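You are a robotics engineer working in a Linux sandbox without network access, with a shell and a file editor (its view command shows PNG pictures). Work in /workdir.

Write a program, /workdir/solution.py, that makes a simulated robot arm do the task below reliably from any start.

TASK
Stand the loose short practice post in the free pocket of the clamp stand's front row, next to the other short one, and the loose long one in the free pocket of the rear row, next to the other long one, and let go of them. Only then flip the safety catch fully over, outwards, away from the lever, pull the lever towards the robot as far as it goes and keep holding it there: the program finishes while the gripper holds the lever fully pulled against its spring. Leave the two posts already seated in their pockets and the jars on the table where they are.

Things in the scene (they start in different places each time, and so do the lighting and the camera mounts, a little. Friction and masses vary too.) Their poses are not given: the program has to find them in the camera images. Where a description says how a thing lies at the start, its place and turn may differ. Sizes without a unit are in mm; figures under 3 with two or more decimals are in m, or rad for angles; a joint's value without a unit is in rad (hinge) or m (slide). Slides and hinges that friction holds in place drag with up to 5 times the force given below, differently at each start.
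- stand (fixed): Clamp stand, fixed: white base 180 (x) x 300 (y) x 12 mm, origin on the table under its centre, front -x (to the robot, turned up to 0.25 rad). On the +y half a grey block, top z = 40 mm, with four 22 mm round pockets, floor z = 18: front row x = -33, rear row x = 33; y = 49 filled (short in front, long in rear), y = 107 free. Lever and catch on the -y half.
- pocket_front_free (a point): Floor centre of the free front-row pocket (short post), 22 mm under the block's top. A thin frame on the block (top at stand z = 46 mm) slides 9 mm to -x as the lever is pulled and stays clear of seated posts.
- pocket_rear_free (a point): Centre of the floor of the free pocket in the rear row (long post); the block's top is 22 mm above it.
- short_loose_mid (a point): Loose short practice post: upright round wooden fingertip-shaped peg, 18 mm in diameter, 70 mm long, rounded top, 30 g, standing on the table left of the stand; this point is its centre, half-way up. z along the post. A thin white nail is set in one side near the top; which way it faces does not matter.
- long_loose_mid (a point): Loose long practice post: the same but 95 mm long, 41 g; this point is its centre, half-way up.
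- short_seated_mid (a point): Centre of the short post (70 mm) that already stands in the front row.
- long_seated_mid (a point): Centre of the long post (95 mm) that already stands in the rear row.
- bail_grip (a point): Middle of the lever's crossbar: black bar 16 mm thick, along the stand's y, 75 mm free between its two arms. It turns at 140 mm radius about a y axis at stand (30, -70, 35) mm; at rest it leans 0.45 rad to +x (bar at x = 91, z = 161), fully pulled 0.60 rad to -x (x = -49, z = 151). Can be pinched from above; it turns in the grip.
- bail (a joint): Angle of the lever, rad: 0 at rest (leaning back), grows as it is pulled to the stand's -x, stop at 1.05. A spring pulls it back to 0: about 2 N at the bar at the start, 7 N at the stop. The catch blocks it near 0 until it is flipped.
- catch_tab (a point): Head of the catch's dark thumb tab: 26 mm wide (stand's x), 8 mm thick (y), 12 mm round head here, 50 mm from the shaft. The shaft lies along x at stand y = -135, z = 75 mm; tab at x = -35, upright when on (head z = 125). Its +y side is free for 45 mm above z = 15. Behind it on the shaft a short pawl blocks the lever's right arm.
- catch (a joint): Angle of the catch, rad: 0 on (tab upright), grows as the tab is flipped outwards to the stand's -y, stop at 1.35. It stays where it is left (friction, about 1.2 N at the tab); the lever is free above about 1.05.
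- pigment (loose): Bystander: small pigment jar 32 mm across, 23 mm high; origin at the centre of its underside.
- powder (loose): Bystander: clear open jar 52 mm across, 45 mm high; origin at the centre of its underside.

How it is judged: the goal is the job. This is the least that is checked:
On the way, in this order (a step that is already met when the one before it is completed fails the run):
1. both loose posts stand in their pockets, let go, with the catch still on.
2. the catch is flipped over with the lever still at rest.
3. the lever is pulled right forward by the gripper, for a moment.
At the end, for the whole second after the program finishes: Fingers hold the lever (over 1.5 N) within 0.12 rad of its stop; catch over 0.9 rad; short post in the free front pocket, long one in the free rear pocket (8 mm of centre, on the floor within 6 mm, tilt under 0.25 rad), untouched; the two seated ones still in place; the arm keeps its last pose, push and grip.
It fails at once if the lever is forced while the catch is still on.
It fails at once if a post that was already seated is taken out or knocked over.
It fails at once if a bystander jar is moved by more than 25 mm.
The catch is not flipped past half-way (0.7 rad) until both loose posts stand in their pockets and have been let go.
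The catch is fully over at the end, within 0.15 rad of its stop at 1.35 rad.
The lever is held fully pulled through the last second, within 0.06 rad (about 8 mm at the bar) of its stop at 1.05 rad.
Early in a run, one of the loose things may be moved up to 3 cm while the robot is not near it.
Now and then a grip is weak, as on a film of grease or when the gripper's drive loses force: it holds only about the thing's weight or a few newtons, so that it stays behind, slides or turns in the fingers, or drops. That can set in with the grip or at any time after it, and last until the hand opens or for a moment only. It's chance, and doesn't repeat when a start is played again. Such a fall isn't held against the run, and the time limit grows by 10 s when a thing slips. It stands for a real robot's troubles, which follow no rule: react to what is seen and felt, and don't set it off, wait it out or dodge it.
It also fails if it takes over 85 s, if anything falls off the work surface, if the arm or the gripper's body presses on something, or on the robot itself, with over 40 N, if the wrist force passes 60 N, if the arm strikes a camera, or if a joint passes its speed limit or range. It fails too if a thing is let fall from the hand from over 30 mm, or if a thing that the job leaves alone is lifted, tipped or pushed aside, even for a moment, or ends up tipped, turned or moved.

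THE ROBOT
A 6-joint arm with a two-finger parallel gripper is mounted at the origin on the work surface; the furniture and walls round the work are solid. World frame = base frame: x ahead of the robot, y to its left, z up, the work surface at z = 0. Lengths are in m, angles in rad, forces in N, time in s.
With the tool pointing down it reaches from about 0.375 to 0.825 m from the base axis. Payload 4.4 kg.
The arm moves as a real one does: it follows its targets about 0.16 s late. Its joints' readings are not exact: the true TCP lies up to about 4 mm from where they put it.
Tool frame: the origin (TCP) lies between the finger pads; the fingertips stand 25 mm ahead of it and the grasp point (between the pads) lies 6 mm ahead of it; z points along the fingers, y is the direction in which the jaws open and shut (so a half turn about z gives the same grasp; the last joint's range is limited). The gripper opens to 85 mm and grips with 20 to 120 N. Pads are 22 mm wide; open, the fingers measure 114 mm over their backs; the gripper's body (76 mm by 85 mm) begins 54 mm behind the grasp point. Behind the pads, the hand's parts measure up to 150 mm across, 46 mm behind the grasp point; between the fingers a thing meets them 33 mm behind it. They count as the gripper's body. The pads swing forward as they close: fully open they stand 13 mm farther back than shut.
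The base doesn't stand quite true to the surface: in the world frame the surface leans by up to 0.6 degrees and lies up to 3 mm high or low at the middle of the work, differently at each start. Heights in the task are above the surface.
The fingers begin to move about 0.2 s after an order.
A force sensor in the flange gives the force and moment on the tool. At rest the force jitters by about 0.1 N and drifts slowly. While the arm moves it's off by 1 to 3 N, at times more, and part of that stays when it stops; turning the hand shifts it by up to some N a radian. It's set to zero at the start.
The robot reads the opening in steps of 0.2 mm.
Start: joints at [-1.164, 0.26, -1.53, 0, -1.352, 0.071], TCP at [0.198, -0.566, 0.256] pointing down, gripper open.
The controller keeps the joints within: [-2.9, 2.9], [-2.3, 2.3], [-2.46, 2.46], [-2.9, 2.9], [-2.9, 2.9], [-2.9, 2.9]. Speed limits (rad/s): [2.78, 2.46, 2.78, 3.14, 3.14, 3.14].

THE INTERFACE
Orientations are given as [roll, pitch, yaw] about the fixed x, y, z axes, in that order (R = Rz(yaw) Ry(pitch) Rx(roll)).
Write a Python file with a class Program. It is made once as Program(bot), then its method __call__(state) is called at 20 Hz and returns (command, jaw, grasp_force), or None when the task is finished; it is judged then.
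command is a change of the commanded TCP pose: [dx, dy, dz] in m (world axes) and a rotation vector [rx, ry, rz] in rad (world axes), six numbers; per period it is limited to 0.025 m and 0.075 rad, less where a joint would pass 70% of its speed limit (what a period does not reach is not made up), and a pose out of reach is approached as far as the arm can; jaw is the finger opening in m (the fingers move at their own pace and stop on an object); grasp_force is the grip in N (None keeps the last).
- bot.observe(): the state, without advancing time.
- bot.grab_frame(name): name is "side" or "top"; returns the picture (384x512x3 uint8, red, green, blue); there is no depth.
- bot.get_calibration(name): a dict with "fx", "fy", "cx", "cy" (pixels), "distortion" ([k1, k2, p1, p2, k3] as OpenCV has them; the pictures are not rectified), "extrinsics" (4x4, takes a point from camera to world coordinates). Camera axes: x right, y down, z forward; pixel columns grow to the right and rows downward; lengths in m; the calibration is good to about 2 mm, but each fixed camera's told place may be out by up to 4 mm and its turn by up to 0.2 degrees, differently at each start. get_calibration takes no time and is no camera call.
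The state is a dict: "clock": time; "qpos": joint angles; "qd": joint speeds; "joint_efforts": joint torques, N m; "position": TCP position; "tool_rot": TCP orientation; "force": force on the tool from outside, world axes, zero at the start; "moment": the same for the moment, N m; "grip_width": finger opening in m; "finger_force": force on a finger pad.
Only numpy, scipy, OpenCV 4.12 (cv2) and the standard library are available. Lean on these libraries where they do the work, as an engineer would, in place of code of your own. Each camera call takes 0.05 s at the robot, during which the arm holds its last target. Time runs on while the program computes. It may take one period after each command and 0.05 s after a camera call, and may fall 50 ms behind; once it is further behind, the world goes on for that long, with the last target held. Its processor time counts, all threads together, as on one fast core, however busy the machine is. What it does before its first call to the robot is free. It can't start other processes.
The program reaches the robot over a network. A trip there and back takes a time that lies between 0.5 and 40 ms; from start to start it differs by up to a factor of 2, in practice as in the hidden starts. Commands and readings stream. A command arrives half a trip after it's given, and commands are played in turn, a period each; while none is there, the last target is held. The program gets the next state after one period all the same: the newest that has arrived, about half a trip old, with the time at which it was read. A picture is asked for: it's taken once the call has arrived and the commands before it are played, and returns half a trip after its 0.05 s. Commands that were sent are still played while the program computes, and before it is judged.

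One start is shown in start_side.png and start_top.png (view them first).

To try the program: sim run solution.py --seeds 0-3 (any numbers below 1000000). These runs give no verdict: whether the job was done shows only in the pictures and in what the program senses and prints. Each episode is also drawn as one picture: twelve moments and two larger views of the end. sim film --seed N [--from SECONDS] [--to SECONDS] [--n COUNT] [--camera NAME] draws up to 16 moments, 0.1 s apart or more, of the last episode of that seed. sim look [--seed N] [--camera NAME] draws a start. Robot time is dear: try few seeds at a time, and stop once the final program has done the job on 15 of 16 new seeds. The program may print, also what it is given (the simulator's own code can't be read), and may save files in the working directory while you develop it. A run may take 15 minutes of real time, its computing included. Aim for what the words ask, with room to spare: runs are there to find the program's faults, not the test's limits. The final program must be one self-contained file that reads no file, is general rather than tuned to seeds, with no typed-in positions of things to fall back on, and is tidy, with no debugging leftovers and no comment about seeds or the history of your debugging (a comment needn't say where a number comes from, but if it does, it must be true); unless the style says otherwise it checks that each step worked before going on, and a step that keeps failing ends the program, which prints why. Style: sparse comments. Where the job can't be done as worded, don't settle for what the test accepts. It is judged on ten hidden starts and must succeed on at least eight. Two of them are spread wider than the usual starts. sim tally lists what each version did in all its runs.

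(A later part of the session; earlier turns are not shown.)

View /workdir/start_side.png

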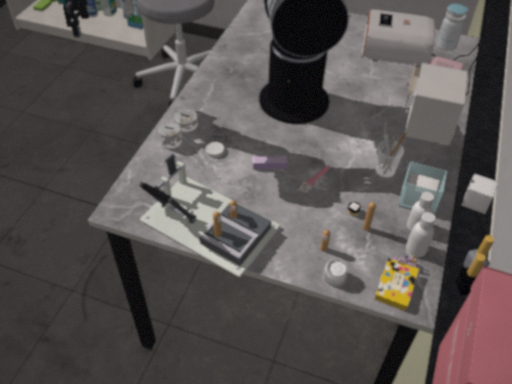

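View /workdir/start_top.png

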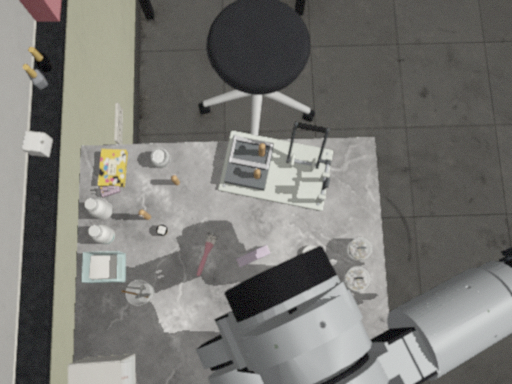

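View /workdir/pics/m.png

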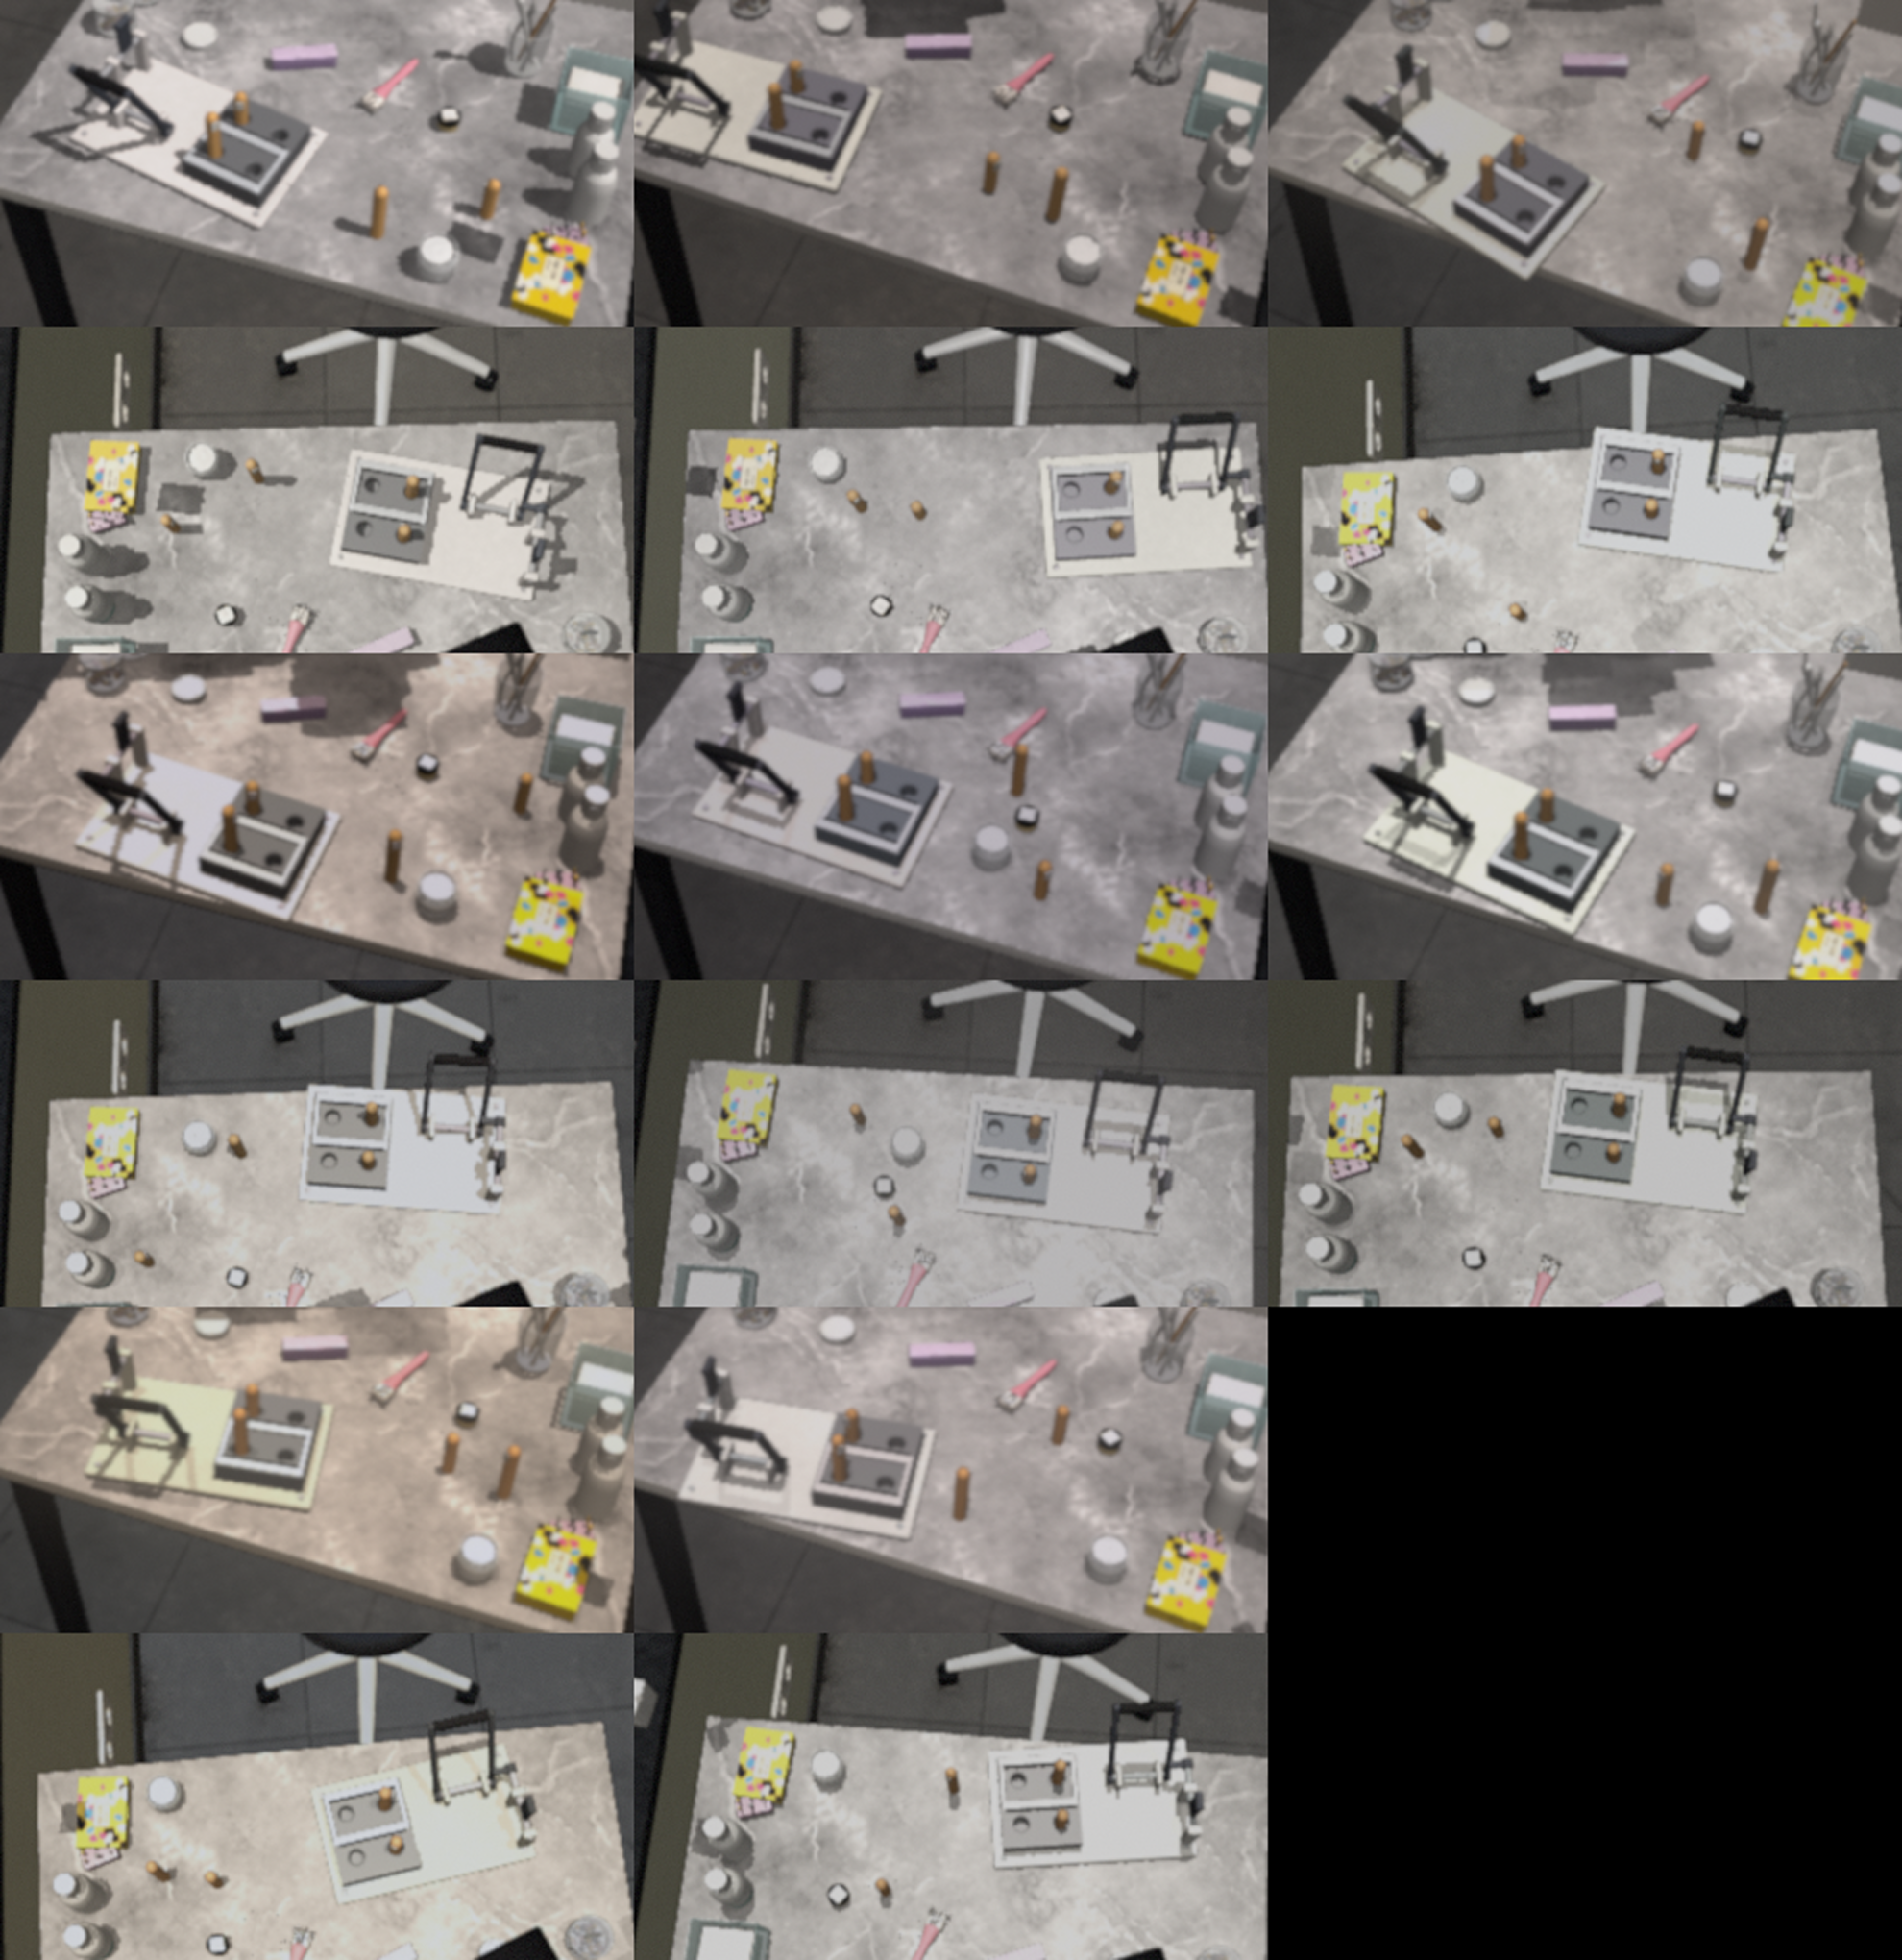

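```bash
cd /workdir; cat > vis.py <<'E'
import cv2
import numpy as np
from scipy import ndimage
from scipy.optimize import least_squares
from scipy.spatial.transform import Rotation
from scipy.special import ndtr

UP = np.array([0.0, 0.0, 1.0])
RADIUS, SHORT, LONG = 0.009, 0.070, 0.095
FLOOR_Z, BLOCK_Z = 0.018, 0.040
ROW_X = {SHORT: -0.033, LONG: 0.033}
SEATED_Y, FREE_Y = 0.049, 0.107


def unit(v):
    return v / np.linalg.norm(v)


def at(p, z):
    return np.array([p[0], p[1], z])


def heading(angle):
    return np.stack([np.cos(angle), np.sin(angle), np.zeros_like(angle)], -1)


def from_stand(pose, p):
    return Rotation.from_euler("z", pose[2]).apply(p) + at(pose, 0.0)


def sample(image, uv):
    return ndimage.map_coordinates(image, [uv[..., 1], uv[..., 0]], order=1)


class View:
    """An averaged picture with its calibration."""

    def __init__(self, cal, frames):
        self.cal = cal
        self.rot, self.origin = cal["extrinsics"][:3, :3], cal["extrinsics"][:3, 3]
        self.rgb = np.mean(frames, 0, dtype=np.float32)
        self.grey = self.rgb.mean(2)
        self.chroma = self.rgb[..., 0] - self.rgb[..., 2]

    def project(self, points):
        c = self.cal
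        p = (points - self.origin) @ self.rot
        x, y = p[..., 0] / p[..., 2], p[..., 1] / p[..., 2]
        k1, k2, p1, p2, k3 = c["distortion"]
        r2 = x * x + y * y
        k = 1 + r2 * (k1 + r2 * (k2 + r2 * k3))
        u = x * k + 2 * p1 * x * y + p2 * (r2 + 2 * x * x)
        v = y * k + 2 * p2 * x * y + p1 * (r2 + 2 * y * y)
        return np.stack([c["fx"] * u + c["cx"], c["fy"] * v + c["cy"]], -1)

    def wood(self):
        """0..1 map of how much more wood-coloured a pixel is than its surroundings."""
        r, g, b = cv2.split(cv2.GaussianBlur(self.rgb, (0, 0), 0.7))
        warm = np.log((r + 8) / (b + 8))
        around = cv2.medianBlur(np.clip(100 * warm + 60, 0, 255).astype(np.uint8), 41) / 100 - 0.6
        hue = (g - b) / np.maximum(r - b, 1)
        return np.clip((warm - around) / 0.35, 0, 1) * np.clip((0.33 - abs(hue - 0.48)) / 0.1, 0, 1)


def outline(foot, axis, length):
    """Surface points whose convex hull is a post."""
    a = unit(np.cross(axis, [0.6, 0.5, -0.62]))
    ring = heading(np.linspace(0, 2 * np.pi, 24, endpoint=False)) @ [a, np.cross(axis, a), axis]
    dome = [axis * (length - RADIUS + RADIUS * np.sin(e)) + RADIUS * np.cos(e) * ring
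            for e in np.linspace(0, 1.45, 6)]
    return foot + np.vstack([RADIUS * ring] + dome)


def silhouette(view, pixels, foot, axis, length):
    """Each pixel's signed distance to a post's outline, and its place across and along the post."""
    ends = view.project(np.array([foot, foot + axis * (length - RADIUS)]))
    along = unit(ends[1] - ends[0])
    normals = heading(np.arctan2(along[1], along[0]) + np.linspace(0, 2 * np.pi, 32, endpoint=False))[:, :2]
    support = (view.project(outline(foot, axis, length)) @ normals.T).max(0)
    rel = pixels - ends[1]
    return (pixels @ normals.T - support).max(1), rel @ [-along[1], along[0]], rel @ along


def fit_post(view, shape, start, others=(), foot_only=False):
    """Fit shape(params) -> (foot, axis, length) to the picture; returns params and the share explained."""
    params = np.array(start, float)
    for margin in (6, 4):
        corners = view.project(outline(*shape(params)))
        lo = np.maximum(corners.min(0).astype(int) - margin, 0)
        hi = np.minimum(corners.max(0).astype(int) + margin + 2, view.grey.shape[::-1])
        pixels = np.mgrid[lo[0]:hi[0], lo[1]:hi[1]].reshape(2, -1).T
        dist, _, along = silhouette(view, pixels, *shape(params))
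        keep = (dist < margin) & ((along < 0) | (not foot_only))
        for other in others:
            keep &= silhouette(view, pixels, *other)[0] > 2
        pixels = pixels[keep]
        if len(pixels) < 40:
            return params, 0.0
        chroma, grey = (m[pixels[:, 1], pixels[:, 0]] for m in (view.chroma, view.grey))

        def residual(p):
            dist, across, along = silhouette(view, pixels, *shape(p))
            cover = ndtr(-dist / BLUR)
            basis = [cover, cover * np.tanh(across / 3), 1 - cover, (1 - cover) * grey / 100]
            if not foot_only:
                basis.append(cover * ndtr((3 - np.hypot(across, np.minimum(along, 0))) / 1.5))
            basis = np.column_stack(basis)
            return basis @ np.linalg.lstsq(basis, chroma, rcond=None)[0] - chroma

        fit = least_squares(residual, params, x_scale=0.002, loss="soft_l1", f_scale=4, max_nfev=15, xtol=1e-5, ftol=1e-4)
        params = fit.x
    return params, 1 - fit.fun.var() / chroma.var()

BLUR=1.1
GRID_STEP = 0.003
GRID = np.stack(np.meshgrid(np.arange(0.28, 0.85, GRID_STEP), np.arange(-0.3, 0.6, GRID_STEP), [0.0],
                            indexing="ij"), -1)[:, :, 0].astype(np.float32)


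def upright_score(view, wood, low, high):
    """For each table cell, how well a post showing between two heights matches."""
    foot, top = view.project(GRID + UP * low), view.project(GRID + UP * (high - RADIUS))
    along = (top - foot) / np.linalg.norm(top - foot, axis=-1, keepdims=True)
    across = along[..., ::-1] * [1, -1]
    look = lambda uv: cv2.remap(wood, uv.astype(np.float32), None, cv2.INTER_LINEAR)
    line = [foot + (top - foot) * t for t in np.linspace(0, 1, 7)]
    flank = [look(p + 7 * s * across) for p in line[::3] for s in (-1, 1)]
    ends = look(top + 6 * along) + look(foot - 6 * along)
    return np.mean([look(p+s*across) for p in line for s in (-2,2)], 0) - np.mean(flank, 0) - 0.2 * ends
E
cat > t1.py <<'E'
from vis import *
import pickle,time
o=[];W=[]
for i in range(10):
    d=pickle.load(open(f'd/s{i}.pkl','rb'));t0=time.process_time()
    V=[View(d['cal'][n],d['im'][n]) for n in('side','top')]
    w=[v.wood().astype('f') for v in V]
    W.append(np.vstack([w[0][100:330,80:470],w[1][80:300,40:430]]))
    def sc(lo,hi):
        a,b=[upright_score(v,x,lo,hi) for v,x in zip(V,w)]
        return np.clip(a,0,1)*np.clip(ndimage.maximum_filter(b,9)/0.6,0,1)
    a=sc(.04,.088);b=sc(.04,.113)
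    best=(0,)
    for yaw in np.arange(-.45,.46,.045):
        s=a*ndimage.shift(b,-heading(yaw)[:2]*.066/GRID_STEP,order=1)
        k=np.unravel_index(s.argmax(),s.shape)
        if s[k]>best[0]:best=(s[k],GRID[k],yaw)
    print(i,best,time.process_time()-t0)
    row=[]
    for v in V:
        p=[best[1],best[1]+heading(best[2])*.066];L=[.048,.073];q=[0,0]
        for j in (1,0,1):
            p[j],q[j]=fit_post(v,lambda x:(at(x,.04),UP,L[j]),p[j][:2],[(at(p[1-j],.04),UP,L[1-j])])
        dd=p[1]-p[0];yaw=np.arctan2(dd[1],dd[0]);c=(p[0]+p[1])/2-heading(yaw+np.pi/2)[:2]*.049
        print('   ',c.round(4),round(yaw,3),np.linalg.norm(dd).round(4),np.round(q,2))
        g=np.stack(np.meshgrid(np.arange(.1,-.1,-.0005),np.arange(.17,-.03,-.0005),[.04],indexing='ij'),-1)[:400,:400,0]
        uv=v.project(from_stand([*c,yaw],g.reshape(-1,3))).reshape(400,400,2)
        im=cv2.remap(v.rgb,uv.astype('f'),None,cv2.INTER_CUBIC)
        for x in(-.033,.033): cv2.circle(im,(126,int((.1-x)*2000)),22,(255,0,0),1)
        cv2.rectangle(im,(76,80),(292,320),(0,255,0),1)
        row.append(im)
    o.append(np.vstack(row))
    for L in(SHORT,LONG):
        s=sc(0,L);s[np.linalg.norm(GRID[...,:2]-(p[0]+p[1])/2,axis=-1)<.09]=0
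        for _ in range(3):
            k=np.unravel_index(s.argmax(),s.shape)
            print('    L',L,s[k].round(2),GRID[k][:2],*( [np.round(np.r_[fit_post(V[0],lambda x:(at(x,0),UP,x[2]),[*GRID[k][:2],L])],4),np.round(np.r_[fit_post(V[1],lambda x:(at(x,0),UP,L),GRID[k][:2])],4)] if _==0 else []))
            s[np.linalg.norm(GRID-GRID[k],axis=-1)<.03]=0
    print(time.process_time()-t0)
cv2.imwrite('pics/m.png',np.vstack([np.hstack(o[:5]),np.hstack(o[5:])]).clip(0,255).astype('uint8')[...,::-1])
cv2.imwrite('pics/w.png',np.vstack([np.hstack(W[:5]),np.hstack(W[5:])])*255)
E
OMP_NUM_THREADS=1 python3 t1.py
```

View /workdir/pics/m.png

View /workdir/pics/w.png

```text
0 (np.float32(0.8516718), array([ 0.499, -0.021,  0.   ], dtype=float32), np.float64(-0.2700000000000001)) 0.116796281
    [ 0.5198 -0.078 ] -0.255 0.0663 [0.97 0.87]
    [ 0.5241 -0.0813] -0.243 0.0651 [0.97 0.97]
    L 0.07 0.89 [0.487 0.267] [0.49   0.2691 0.068  0.9217] [0.4994 0.2674 0.9559]
    L 0.07 0.76 [0.505 0.156]
    L 0.07 0.35 [0.517 0.27 ]
    L 0.095 0.98 [0.502 0.156] [0.5011 0.1542 0.0924 0.9754] [0.5109 0.1544 0.8563]
    L 0.095 0.77 [0.505 0.27 ]
    L 0.095 0.33 [0.532 0.162]
0.390334641
1 (np.float32(0.7450884), array([0.475, 0.036, 0.   ], dtype=float32), np.float64(0.17999999999999977)) 0.09744694599999992
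    [ 0.5177 -0.0047] 0.229 0.0688 [0.98 0.96]
    [ 0.5119 -0.0011] 0.208 0.0652 [0.93 0.9 ]
    L 0.07 0.94 [0.373 0.255] [0.3752 0.2555 0.0662 0.9675] [0.3755 0.2607 0.9504]
    L 0.07 0.79 [0.418 0.297]
    L 0.07 0.32 [0.583 0.441]
    L 0.095 0.99 [0.415 0.297] [0.4169 0.2973 0.0912 0.9767] [0.418  0.301  0.9028]
    L 0.095 0.77 [0.391 0.258]
    L 0.095 0.42 [0.361 0.255]
0.36758341299999986
2 (np.float32(0.7287057), array([ 0.46 , -0.012,  0.   ], dtype=float32), np.float64(-0.1800000000000001)) 0.098722156
    [ 0.4823 -0.0669] -0.206 0.0656 [0.82 0.79]
    [ 0.4727 -0.071 ] -0.209 0.0656 [0.98 0.97]
    L 0.07 0.98 [0.478 0.324] [0.4795 0.3237 0.0675 0.9795] [0.4803 0.3223 0.9192]
    L 0.07 0.79 [0.553 0.201]
    L 0.07 0.4 [0.526 0.426]
    L 0.095 0.99 [0.553 0.201] [0.5525 0.1988 0.0918 0.9821] [0.5522 0.1972 0.882 ]
    L 0.095 0.84 [0.484 0.324]
    L 0.095 0.24 [0.508 0.42 ]
0.35182473000000014
3 (np.float32(0.77007914), array([ 0.457, -0.12 ,  0.   ], dtype=float32), np.float64(0.04499999999999982)) 0.09951356700000002
    [ 0.4891 -0.1677] 0.026 0.0663 [0.87 0.94]
    [ 0.4866 -0.1722] 0.024 0.0649 [0.98 0.93]
    L 0.07 0.85 [0.493 0.162] [0.4929 0.1623 0.0719 0.9333] [0.4891 0.1577 0.9706]
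    L 0.07 0.75 [0.505 0.249]
    L 0.07 0.31 [0.52  0.411]
    L 0.095 0.95 [0.502 0.249] [0.5041 0.2489 0.0955 0.965 ] [0.5017 0.2453 0.8805]
    L 0.095 0.74 [0.496 0.162]
    L 0.095 0.2 [0.505 0.417]
0.3449031149999999
4 (np.float32(0.7046088), array([ 0.514, -0.003,  0.   ], dtype=float32), np.float64(-0.1800000000000001)) 0.09992118700000008
    [ 0.537  -0.0563] -0.206 0.0677 [0.88 0.94]
    [ 0.533  -0.0527] -0.193 0.0649 [0.98 0.89]
    L 0.07 0.79 [0.379 0.195] [0.3811 0.1943 0.0688 0.9556] [0.3807 0.1976 0.9666]
    L 0.07 0.63 [0.517 0.312]
    L 0.07 0.19 [0.517 0.417]
    L 0.095 0.85 [0.517 0.312] [0.5186 0.313  0.0925 0.9475] [0.5211 0.3141 0.871 ]
    L 0.095 0.6 [0.385 0.195]
    L 0.095 0.14 [0.547 0.315]
0.385101194
5 (np.float32(0.6187321), array([0.505, 0.03 , 0.   ], dtype=float32), np.float64(-0.09000000000000014)) 0.10168452799999983
    [ 0.5302 -0.0227] -0.08 0.0669 [0.8  0.89]
    [ 0.5263 -0.0223] -0.124 0.0646 [0.95 0.93]
    L 0.07 0.85 [0.367 0.357] [0.3684 0.3549 0.0703 0.9314] [0.3738 0.3559 0.9395]
    L 0.07 0.63 [0.541 0.222]
    L 0.07 0.34 [0.511 0.216]
    L 0.095 0.79 [0.526 0.219] [0.5291 0.2179 0.0953 0.8542] [0.5309 0.2185 0.9486]
    L 0.095 0.67 [0.37  0.357]
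    L 0.095 0.31 [0.556 0.222]
0.3687562230000001
6 (np.float32(0.94853294), array([ 0.472, -0.006,  0.   ], dtype=float32), np.float64(-0.04500000000000015)) 0.09618678399999991
    [ 0.5004 -0.057 ] -0.072 0.0661 [0.95 0.94]
    [ 0.4986 -0.0629] -0.078 0.0656 [0.95 0.95]
    L 0.07 0.88 [0.547 0.249] [0.5467 0.25   0.0676 0.9169] [0.5484 0.2428 0.9494]
    L 0.07 0.72 [0.391 0.177]
    L 0.07 0.36 [0.421 0.183]
    L 0.095 0.9 [0.394 0.177] [0.3954 0.1745 0.0929 0.7248] [0.3992 0.1725 0.9494]
    L 0.095 0.66 [0.55  0.249]
    L 0.095 0.25 [0.424 0.183]
0.36043085600000024
7 (np.float32(0.8244942), array([0.493, 0.042, 0.   ], dtype=float32), np.float64(-0.13500000000000012)) 0.08838371799999978
    [ 0.518  -0.0127] -0.155 0.0664 [0.94 0.88]
    [ 0.5217 -0.0117] -0.147 0.0654 [0.98 0.96]
    L 0.07 0.73 [0.532 0.207] [0.5362 0.2076 0.0725 0.9428] [0.5409 0.2091 0.9709]
    L 0.07 0.53 [0.502 0.324]
    L 0.07 0.25 [0.514 0.42 ]
    L 0.095 0.78 [0.499 0.324] [0.5038 0.3226 0.0952 0.9601] [0.512  0.3236 0.9416]
    L 0.095 0.62 [0.547 0.21 ]
    L 0.095 0.25 [0.532 0.324]
0.3413428110000001
8 (np.float32(0.5127786), array([ 0.454, -0.015,  0.   ], dtype=float32), np.float64(0.13499999999999973)) 0.09509147400000018
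    [ 0.4908 -0.0602] 0.137 0.0665 [0.92 0.88]
    [ 0.4908 -0.0565] 0.113 0.0642 [0.91 0.94]
    L 0.07 0.78 [0.43  0.249] [0.4296 0.248  0.0691 0.9451] [0.4305 0.2513 0.913 ]
    L 0.07 0.64 [0.445 0.324]
    L 0.07 0.27 [0.559 0.441]
    L 0.095 0.83 [0.445 0.327] [0.4467 0.3251 0.094  0.9417] [0.4509 0.327  0.9263]
    L 0.095 0.61 [0.433 0.249]
    L 0.095 0.2 [0.475 0.327]
0.36170036900000024
9 (np.float32(0.43699497), array([ 0.496, -0.033,  0.   ], dtype=float32), np.float64(0.13499999999999973)) 0.08871676899999992
    [ 0.5395 -0.076 ] 0.18 0.0653 [0.91 0.85]
    [ 0.5381 -0.0753] 0.133 0.0653 [0.96 0.93]
    L 0.07 0.89 [0.376 0.213] [0.3781 0.2136 0.0663 0.966 ] [0.3849 0.2127 0.9532]
    L 0.07 0.69 [0.541 0.129]
    L 0.07 0.29 [0.52 0.42]
    L 0.095 0.91 [0.541 0.129] [0.5423 0.129  0.0913 0.9666] [0.5465 0.131  0.8925]
    L 0.095 0.67 [0.397 0.216]
    L 0.095 0.5 [0.367 0.213]
0.35465433199999996
[ WARN:0@4.266] global loadsave.cpp:1063 imwrite_ Unsupported depth image for selected encoder is fallbacked to CV_8U.
```

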